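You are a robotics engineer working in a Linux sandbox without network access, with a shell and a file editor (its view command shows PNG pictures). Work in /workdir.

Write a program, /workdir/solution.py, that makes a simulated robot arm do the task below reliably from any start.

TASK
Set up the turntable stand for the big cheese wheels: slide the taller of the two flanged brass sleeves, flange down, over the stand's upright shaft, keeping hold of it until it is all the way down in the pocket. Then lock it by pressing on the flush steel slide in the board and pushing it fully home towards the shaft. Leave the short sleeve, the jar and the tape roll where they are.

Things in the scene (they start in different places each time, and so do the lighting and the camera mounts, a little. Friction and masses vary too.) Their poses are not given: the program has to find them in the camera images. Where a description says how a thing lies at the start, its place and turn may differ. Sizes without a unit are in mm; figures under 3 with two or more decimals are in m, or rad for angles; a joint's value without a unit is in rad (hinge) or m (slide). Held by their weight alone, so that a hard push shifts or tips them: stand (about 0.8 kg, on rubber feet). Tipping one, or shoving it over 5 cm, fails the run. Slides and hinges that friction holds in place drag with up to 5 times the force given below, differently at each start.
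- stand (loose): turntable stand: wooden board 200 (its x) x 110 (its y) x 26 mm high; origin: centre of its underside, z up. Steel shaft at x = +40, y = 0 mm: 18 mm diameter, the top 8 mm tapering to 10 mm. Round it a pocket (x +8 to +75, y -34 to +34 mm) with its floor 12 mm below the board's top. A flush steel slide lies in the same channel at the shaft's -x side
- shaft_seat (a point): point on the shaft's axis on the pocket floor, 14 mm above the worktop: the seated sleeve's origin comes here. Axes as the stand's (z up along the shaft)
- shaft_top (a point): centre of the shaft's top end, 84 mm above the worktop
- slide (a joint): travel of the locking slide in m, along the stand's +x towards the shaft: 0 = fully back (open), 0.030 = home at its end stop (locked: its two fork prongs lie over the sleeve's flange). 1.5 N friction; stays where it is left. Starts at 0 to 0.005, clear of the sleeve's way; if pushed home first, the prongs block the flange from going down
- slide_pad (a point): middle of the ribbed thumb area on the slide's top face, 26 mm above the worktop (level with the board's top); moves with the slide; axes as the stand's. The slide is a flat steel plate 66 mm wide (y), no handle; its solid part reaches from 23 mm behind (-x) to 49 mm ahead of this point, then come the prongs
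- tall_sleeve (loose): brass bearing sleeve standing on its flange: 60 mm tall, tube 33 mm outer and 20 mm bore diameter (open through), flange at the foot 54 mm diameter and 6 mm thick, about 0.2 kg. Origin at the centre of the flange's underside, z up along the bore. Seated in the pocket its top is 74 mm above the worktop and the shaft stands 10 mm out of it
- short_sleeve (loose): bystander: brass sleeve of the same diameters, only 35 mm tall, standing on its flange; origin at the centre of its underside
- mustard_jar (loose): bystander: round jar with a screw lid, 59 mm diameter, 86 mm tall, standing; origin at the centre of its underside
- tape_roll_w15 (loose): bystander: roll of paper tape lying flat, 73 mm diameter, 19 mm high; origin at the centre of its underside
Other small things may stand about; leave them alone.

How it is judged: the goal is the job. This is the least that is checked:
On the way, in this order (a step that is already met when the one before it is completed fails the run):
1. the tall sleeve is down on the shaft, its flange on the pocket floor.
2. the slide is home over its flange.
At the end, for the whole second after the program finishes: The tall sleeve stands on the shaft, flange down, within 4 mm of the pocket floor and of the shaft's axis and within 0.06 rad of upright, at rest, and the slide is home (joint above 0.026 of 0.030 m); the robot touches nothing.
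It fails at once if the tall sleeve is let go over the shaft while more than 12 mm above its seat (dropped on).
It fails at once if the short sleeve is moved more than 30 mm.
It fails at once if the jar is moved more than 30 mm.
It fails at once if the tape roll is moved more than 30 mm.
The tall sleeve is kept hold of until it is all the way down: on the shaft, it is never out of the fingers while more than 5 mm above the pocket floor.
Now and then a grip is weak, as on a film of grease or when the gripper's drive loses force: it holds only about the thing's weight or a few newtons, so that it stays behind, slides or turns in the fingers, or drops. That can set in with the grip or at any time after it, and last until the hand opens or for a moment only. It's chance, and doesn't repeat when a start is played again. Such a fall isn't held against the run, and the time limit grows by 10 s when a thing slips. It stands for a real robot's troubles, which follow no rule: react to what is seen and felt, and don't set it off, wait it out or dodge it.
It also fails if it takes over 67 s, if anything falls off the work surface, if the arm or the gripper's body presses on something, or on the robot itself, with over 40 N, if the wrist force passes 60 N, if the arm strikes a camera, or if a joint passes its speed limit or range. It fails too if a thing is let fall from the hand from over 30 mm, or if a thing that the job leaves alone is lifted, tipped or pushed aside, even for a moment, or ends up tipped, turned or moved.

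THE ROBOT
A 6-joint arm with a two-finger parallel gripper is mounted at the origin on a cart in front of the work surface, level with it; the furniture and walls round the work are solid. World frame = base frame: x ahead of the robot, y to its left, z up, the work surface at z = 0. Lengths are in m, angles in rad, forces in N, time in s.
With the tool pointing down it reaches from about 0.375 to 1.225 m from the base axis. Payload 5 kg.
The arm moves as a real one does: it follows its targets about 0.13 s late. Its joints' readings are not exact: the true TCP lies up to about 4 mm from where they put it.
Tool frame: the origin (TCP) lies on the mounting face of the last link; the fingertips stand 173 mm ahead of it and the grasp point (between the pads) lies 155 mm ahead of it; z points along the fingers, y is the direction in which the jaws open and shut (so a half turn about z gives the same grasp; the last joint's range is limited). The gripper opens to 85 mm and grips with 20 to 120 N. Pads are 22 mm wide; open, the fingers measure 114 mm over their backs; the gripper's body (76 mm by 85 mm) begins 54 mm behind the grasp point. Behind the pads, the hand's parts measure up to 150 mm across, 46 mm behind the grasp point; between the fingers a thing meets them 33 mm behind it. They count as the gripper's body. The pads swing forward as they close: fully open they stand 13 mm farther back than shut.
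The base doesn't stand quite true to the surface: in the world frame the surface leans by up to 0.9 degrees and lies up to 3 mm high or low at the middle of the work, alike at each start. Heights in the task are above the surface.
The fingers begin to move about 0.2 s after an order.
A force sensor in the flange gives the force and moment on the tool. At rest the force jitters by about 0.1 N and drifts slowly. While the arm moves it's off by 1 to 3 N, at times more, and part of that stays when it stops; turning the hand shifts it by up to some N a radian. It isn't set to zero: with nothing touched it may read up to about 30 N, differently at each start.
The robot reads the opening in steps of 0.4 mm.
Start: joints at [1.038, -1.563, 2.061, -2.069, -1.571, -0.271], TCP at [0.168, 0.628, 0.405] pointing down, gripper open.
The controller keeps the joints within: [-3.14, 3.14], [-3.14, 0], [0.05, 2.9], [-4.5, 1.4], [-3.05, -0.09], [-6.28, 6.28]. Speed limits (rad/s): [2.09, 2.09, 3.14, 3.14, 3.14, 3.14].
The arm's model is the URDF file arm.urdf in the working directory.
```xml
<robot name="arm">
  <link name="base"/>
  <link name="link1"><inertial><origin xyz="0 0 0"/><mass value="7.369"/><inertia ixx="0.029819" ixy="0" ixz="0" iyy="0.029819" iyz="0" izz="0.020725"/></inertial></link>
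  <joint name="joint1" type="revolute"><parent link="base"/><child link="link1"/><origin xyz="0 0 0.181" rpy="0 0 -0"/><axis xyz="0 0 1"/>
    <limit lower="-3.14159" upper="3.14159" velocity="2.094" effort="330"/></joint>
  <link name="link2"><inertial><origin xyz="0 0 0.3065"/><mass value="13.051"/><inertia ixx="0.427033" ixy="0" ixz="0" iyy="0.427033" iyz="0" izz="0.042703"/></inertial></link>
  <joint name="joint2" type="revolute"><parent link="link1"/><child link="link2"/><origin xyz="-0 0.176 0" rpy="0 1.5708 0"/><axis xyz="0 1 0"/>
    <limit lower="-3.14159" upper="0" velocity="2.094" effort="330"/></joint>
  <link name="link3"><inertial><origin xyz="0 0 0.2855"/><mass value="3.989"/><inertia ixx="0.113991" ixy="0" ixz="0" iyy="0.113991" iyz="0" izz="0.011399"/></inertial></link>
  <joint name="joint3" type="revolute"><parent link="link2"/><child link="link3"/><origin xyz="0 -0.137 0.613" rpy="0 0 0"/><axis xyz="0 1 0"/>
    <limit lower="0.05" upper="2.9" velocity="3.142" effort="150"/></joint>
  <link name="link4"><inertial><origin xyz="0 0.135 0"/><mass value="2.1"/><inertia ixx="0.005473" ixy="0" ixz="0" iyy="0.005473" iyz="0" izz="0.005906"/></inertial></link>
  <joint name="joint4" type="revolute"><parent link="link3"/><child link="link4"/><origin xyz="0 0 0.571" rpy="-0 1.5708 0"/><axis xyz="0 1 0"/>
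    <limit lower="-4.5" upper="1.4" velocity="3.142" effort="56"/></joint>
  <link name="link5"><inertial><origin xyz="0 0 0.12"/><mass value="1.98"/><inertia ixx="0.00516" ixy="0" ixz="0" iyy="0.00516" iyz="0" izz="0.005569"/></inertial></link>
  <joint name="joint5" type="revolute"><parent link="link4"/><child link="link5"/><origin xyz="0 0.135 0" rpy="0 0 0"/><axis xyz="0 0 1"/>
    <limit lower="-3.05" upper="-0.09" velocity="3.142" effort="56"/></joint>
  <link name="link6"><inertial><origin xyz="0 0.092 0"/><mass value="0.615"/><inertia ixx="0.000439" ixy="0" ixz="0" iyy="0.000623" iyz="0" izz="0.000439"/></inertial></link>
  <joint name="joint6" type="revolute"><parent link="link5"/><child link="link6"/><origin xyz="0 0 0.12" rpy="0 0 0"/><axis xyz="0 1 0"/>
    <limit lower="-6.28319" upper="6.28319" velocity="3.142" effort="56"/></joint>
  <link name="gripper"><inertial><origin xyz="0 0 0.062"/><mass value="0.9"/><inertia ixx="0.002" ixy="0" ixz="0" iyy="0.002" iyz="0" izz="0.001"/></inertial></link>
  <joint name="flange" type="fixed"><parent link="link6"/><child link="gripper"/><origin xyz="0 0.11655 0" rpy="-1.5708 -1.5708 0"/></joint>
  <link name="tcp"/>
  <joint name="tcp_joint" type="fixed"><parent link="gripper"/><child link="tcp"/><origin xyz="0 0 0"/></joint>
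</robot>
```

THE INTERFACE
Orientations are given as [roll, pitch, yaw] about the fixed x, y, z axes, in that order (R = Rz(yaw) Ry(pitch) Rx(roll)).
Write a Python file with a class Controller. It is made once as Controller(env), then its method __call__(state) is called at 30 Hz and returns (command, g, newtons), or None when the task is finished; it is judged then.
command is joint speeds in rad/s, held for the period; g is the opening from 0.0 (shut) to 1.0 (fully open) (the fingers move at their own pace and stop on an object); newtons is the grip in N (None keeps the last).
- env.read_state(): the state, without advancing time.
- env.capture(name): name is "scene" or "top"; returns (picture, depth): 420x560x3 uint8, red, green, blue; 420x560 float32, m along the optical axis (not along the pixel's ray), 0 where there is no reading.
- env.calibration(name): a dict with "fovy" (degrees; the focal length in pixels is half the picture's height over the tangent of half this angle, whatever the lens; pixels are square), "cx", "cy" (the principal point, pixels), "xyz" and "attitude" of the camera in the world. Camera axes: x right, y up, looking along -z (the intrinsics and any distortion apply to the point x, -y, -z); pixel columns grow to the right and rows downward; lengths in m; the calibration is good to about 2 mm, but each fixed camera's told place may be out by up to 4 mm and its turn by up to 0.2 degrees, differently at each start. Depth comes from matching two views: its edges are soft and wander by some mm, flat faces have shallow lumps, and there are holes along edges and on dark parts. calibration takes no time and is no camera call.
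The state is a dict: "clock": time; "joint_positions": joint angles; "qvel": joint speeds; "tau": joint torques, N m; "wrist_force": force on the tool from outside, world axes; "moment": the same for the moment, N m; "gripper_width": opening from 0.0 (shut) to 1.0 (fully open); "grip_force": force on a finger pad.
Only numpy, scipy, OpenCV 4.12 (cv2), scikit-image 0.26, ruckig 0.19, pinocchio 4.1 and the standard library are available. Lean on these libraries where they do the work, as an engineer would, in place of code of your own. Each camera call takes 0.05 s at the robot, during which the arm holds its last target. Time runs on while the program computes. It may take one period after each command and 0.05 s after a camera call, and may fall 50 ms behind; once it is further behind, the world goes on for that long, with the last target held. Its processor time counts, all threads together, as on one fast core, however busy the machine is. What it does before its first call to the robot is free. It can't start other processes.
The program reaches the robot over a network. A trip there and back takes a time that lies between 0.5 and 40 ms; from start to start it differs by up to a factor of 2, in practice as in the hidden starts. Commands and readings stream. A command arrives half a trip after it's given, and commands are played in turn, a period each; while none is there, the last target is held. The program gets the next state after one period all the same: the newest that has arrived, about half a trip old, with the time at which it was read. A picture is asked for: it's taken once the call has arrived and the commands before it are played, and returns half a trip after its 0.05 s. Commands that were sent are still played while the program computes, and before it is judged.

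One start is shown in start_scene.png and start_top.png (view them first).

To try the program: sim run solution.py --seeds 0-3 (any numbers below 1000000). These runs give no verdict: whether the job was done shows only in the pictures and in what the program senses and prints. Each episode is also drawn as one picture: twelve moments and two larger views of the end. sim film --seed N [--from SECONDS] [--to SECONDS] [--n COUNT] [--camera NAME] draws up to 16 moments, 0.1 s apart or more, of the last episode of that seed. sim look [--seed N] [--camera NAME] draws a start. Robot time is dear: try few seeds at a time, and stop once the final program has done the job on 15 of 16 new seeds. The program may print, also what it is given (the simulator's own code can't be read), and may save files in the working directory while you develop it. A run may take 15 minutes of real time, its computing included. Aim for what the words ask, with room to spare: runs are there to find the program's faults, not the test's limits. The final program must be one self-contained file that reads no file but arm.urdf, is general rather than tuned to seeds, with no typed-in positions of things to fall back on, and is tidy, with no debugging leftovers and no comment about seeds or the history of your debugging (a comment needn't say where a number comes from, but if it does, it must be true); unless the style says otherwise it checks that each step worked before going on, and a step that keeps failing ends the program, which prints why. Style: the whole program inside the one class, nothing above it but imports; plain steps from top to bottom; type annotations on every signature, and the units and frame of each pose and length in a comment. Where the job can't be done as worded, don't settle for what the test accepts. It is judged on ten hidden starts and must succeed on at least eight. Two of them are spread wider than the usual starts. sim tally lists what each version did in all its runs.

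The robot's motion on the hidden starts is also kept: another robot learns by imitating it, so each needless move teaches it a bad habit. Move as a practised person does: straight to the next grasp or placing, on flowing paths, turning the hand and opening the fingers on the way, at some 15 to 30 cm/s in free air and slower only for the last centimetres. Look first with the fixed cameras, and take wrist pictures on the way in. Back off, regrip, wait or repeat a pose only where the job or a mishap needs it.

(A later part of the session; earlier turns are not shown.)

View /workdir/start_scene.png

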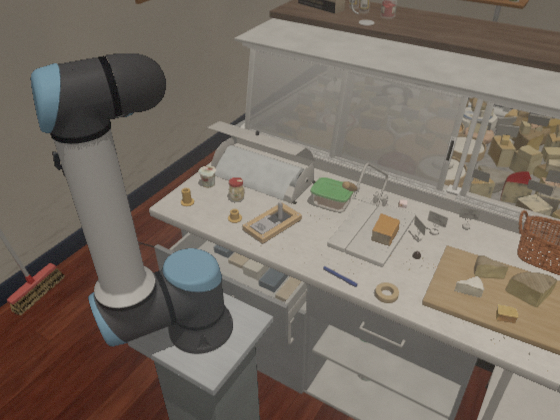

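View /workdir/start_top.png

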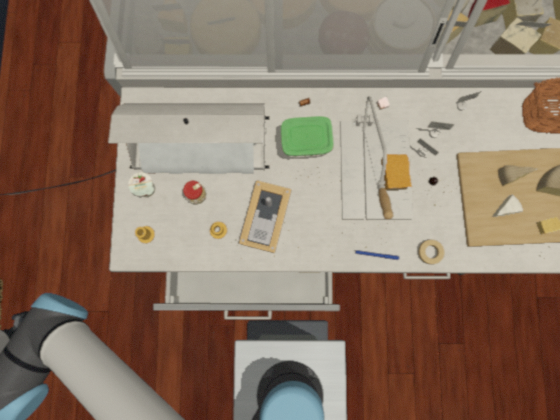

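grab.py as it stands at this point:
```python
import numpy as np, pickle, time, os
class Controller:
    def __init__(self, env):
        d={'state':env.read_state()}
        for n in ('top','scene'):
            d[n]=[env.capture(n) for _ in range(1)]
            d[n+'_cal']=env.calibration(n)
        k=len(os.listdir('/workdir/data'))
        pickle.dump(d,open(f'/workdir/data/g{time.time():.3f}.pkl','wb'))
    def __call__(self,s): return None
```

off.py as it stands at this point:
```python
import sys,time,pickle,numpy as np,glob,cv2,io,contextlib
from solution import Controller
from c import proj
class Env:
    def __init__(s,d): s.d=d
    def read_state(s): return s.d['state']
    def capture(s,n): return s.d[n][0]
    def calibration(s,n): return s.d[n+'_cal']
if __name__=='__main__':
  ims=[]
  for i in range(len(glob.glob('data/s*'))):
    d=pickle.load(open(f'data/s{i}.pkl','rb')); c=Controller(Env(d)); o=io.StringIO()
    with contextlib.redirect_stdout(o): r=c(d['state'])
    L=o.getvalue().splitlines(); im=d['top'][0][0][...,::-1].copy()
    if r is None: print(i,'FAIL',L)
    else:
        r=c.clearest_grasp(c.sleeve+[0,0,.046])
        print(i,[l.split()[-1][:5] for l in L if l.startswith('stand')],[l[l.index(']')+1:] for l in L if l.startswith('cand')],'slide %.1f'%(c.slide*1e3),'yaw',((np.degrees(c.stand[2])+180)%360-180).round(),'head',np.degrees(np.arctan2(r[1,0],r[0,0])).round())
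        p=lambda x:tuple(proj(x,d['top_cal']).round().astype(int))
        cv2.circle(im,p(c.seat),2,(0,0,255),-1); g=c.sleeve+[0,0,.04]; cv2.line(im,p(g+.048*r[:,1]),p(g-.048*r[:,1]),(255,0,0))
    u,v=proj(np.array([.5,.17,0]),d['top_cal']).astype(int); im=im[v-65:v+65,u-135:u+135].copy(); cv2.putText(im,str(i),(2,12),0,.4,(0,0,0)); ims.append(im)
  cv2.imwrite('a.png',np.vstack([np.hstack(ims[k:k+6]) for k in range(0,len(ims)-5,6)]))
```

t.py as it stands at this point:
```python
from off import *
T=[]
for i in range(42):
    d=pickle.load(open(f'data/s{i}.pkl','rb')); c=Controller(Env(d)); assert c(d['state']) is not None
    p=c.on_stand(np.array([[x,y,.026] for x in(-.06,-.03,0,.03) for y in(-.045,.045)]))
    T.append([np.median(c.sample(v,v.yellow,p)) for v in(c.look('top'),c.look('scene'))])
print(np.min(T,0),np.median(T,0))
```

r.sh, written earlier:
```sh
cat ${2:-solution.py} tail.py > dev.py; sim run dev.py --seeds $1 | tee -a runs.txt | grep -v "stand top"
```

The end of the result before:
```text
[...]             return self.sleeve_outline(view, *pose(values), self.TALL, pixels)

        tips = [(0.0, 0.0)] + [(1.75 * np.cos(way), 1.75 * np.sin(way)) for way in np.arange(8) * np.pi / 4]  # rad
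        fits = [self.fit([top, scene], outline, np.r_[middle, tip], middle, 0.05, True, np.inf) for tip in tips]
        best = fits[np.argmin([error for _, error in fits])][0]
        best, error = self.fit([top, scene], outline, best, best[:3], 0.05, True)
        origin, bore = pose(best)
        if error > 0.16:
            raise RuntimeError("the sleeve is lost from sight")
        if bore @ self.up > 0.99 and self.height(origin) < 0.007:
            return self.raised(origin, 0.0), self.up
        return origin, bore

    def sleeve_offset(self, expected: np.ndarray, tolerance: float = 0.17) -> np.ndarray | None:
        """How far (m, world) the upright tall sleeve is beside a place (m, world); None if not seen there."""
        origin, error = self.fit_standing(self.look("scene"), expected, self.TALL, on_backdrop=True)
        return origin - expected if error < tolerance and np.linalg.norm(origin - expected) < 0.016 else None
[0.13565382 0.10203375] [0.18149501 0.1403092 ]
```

```bash
cd /workdir; sim run grab.py --seeds 22 | tail -1; mv data/g*.pkl data/s42.pkl; cat > t.py <<'E'
from off import *
for i in range(43):
    d=pickle.load(open(f'data/s{i}.pkl','rb')); c=Controller(Env(d)); c.survey()
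    try: o,b=c.find_fallen_sleeve(c.look('top'),c.look('scene')); r=((o-c.sleeve)*1e3).round(1),b.round(2); bad=np.linalg.norm(o-c.sleeve)>.003 or b[2]<.995
    except RuntimeError as e: r=e; bad=1
    if bad: print(i,r)
E
python3 t.py
```

```text
1 run
42 (array([2.3, 2.5, 0. ]), array([-0.01, -0.  ,  1.  ]))
```

```bash
cd /workdir; sim run solution.py --seeds 500-507 | tee final.txt
```

```text
seed 500: ran (15.36 s, 0.22 s of it while the program computed)
  peaks (forces smoothed over 0.04 s; joint_speed as a share of its limit): {'wrist_N': 29.77, 'joint_speed': 0.32}
seed 501: ran (15.15 s, 0.22 s of it while the program computed)
  peaks (forces smoothed over 0.04 s; joint_speed as a share of its limit): {'wrist_N': 28.74, 'joint_speed': 0.25}
seed 502: ran (14.99 s, 0.19 s of it while the program computed)
  peaks (forces smoothed over 0.04 s; joint_speed as a share of its limit): {'wrist_N': 30.81, 'joint_speed': 0.34}
seed 503: ran (14.72 s, 0.18 s of it while the program computed)
  peaks (forces smoothed over 0.04 s; joint_speed as a share of its limit): {'wrist_N': 30.32, 'joint_speed': 0.33}
seed 504: ran (15.5 s, 0.26 s of it while the program computed)
  peaks (forces smoothed over 0.04 s; joint_speed as a share of its limit): {'wrist_N': 26.22, 'joint_speed': 0.27}
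seed 505: ran (15.35 s, 0.21 s of it while the program computed)
  peaks (forces smoothed over 0.04 s; joint_speed as a share of its limit): {'wrist_N': 28.11, 'joint_speed': 0.25}
seed 506: ran (15.54 s, 0.31 s of it while the program computed)
  peaks (forces smoothed over 0.04 s; joint_speed as a share of its limit): {'wrist_N': 30.81, 'joint_speed': 0.38}
seed 507: ran (15.79 s, 0.16 s of it while the program computed)
  peaks (forces smoothed over 0.04 s; joint_speed as a share of its limit): {'wrist_N': 31.43, 'joint_speed': 0.28}
seed 500 drawn, picture: /workdir/pics/film_77_500.png
seed 501 drawn, picture: /workdir/pics/film_77_501.png
seed 502 drawn, picture: /workdir/pics/film_77_502.png
seed 503 drawn, picture: /workdir/pics/film_77_503.png
seed 504 drawn, picture: /workdir/pics/film_77_504.png
seed 505 drawn, picture: /workdir/pics/film_77_505.png
seed 506 drawn, picture: /workdir/pics/film_77_506.png
seed 507 drawn, picture: /workdir/pics/film_77_507.png
8 run
```

```bash
cd /workdir; sim run solution.py --seeds 508-515 | tee -a final.txt | grep -v drawn; sim tally | tail -2; python3 - <<'E'
import cv2,glob,numpy as np
ims=[]
for s in range(500,516):
    im=cv2.imread(sorted(glob.glob(f'pics/film_*_{s}.png'))[-1])[800:970,760:1000]
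    im=cv2.resize(im,None,fx=2,fy=2,interpolation=cv2.INTER_CUBIC); cv2.putText(im,str(s),(5,330),0,.7,(0,255,255),2); ims.append(im)
cv2.imwrite('a.png',np.vstack([np.hstack(ims[k:k+4]) for k in range(0,16,4)]))
E
```

View /workdir/a.png

```text
seed 508: ran (15.88 s, 0.31 s of it while the program computed)
  peaks (forces smoothed over 0.04 s; joint_speed as a share of its limit): {'wrist_N': 31.57, 'joint_speed': 0.39}
seed 509: ran (14.97 s, 0.27 s of it while the program computed)
  peaks (forces smoothed over 0.04 s; joint_speed as a share of its limit): {'wrist_N': 26.74, 'joint_speed': 0.27}
seed 510: ran (15.3 s, 0.2 s of it while the program computed)
  peaks (forces smoothed over 0.04 s; joint_speed as a share of its limit): {'wrist_N': 31.19, 'joint_speed': 0.37}
seed 511: ran (14.94 s, 0.28 s of it while the program computed)
  peaks (forces smoothed over 0.04 s; joint_speed as a share of its limit): {'wrist_N': 29.15, 'joint_speed': 0.25}
seed 512: ran (15.02 s, 0.15 s of it while the program computed)
  peaks (forces smoothed over 0.04 s; joint_speed as a share of its limit): {'wrist_N': 28.03, 'joint_speed': 0.39}
seed 513: ran (15.28 s, 0.22 s of it while the program computed)
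  peaks (forces smoothed over 0.04 s; joint_speed as a share of its limit): {'wrist_N': 34.04, 'joint_speed': 0.33}
seed 514: ran (15.24 s, 0.33 s of it while the program computed)
  peaks (forces smoothed over 0.04 s; joint_speed as a share of its limit): {'wrist_N': 29.47, 'joint_speed': 0.36}
seed 515: ran (15.41 s, 0.17 s of it while the program computed)
  peaks (forces smoothed over 0.04 s; joint_speed as a share of its limit): {'wrist_N': 31.53, 'joint_speed': 0.25}
8 run
version 11, dev.py: 1 runs, on seeds 33; peak wrist force 46 N, highest fall 0 mm, largest shift of a thing to be left alone 0 mm
version 12, solution.py as it stands: 16 runs, on seeds 500-515; peak wrist force 34 N, highest fall 0 mm, largest shift of a thing to be left alone 0 mm
```

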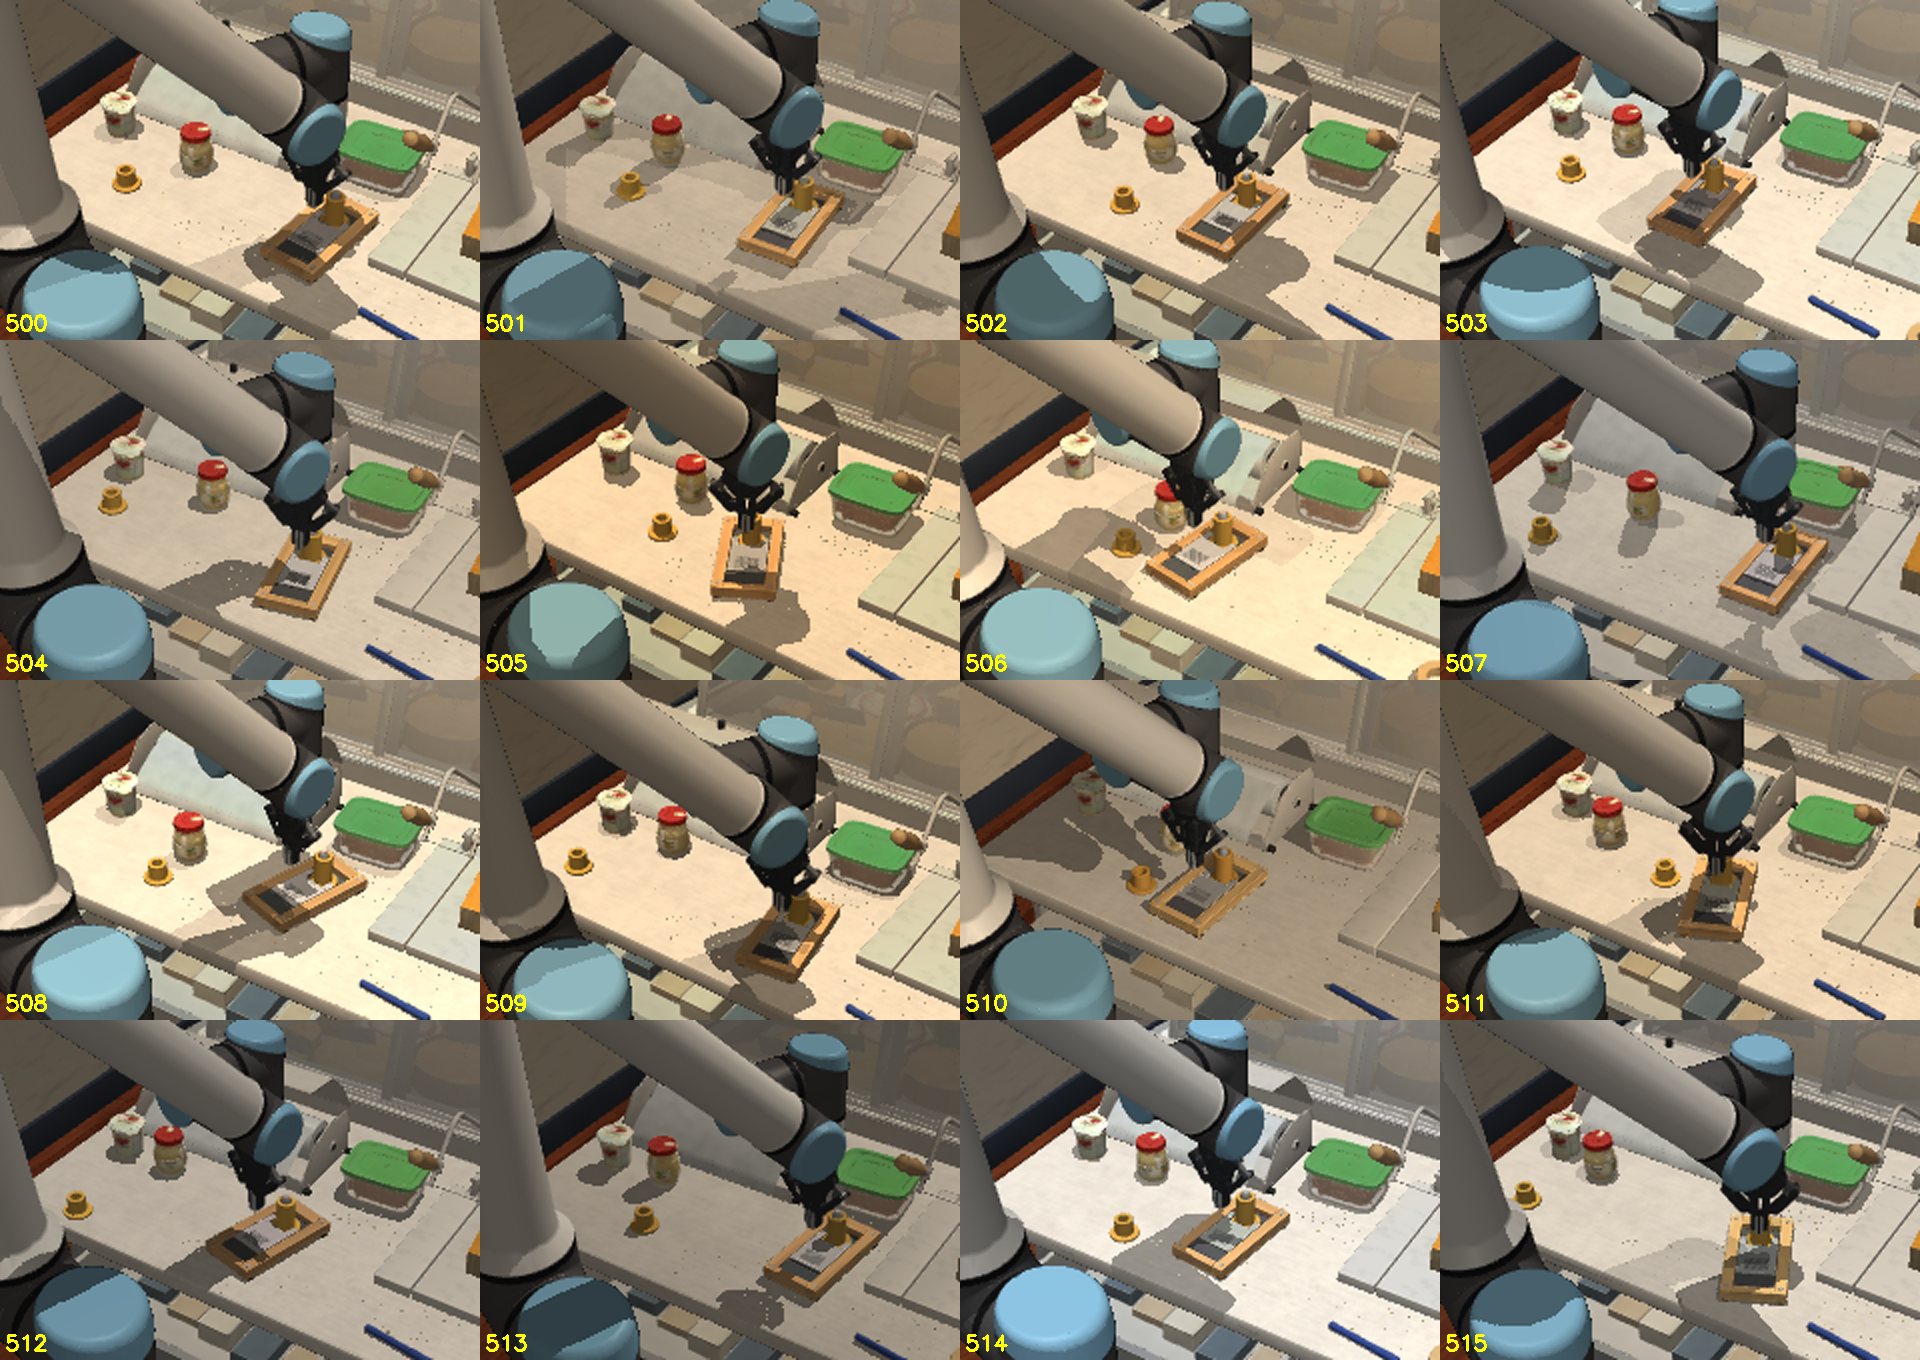

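```bash
cd /workdir; cat > t.py <<'E'
from off import *
import ast
d=pickle.load(open('data/s1.pkl','rb')); c=Controller(Env(d)); c.survey()
def run(g):
    st=dict(c.state); n=0
    for v,o,_ in g:
        n+=1; w=max(o,32.3/85); c.state=st=dict(st,joint_positions=c.joints.copy(),gripper_width=w,grip_force=22.*(o<w))
    return n
c.bore=np.array([0,.982,-.19]); c.sleeve=c.first_place+[0,-.08,.0265]
print('stand_up',run(c.stand_up()),c.missed,c.sleeve.round(3),c.rot[2,2].round(3))
c.sleeve,c.bore=c.first_place,c.up
print('pick',run(c.pick()),'carry',run(c.carry()),'recover',run(c.recover()),c.sleeve.round(3))
t=ast.parse(open('solution.py').read()); print({type(n).__name__ for n in t.body})
print([f.name for f in ast.walk(t) if isinstance(f,ast.FunctionDef) and (f.returns is None or any(a.annotation is None for a in f.args.args if a.arg!='self'))])
E
python3 t.py; grep -n "print\|seed" solution.py; mkdir -p dev; mv *.py r.sh runs.txt final.txt a.png data logs dev/; mv dev/solution.py .; rm -rf __pycache__; ls; sim tally | tail -1
```

```text
stand_up 323 False [ 0.496  0.429 -0.   ] -1.0
pick 27 carry 68 recover 182 [ 0.496  0.429 -0.   ]
{'ImportFrom', 'ClassDef', 'Import'}
[]
76:            print(f"Stopped: {why}")
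92:                print("The sleeve slipped from the fingers and went down the shaft by itself.")
arm.urdf
dev
pics
solution.py
start_scene.png
start_top.png
version 12, solution.py as it stands: 16 runs, on seeds 500-515; peak wrist force 34 N, highest fall 0 mm, largest shift of a thing to be left alone 0 mm
```

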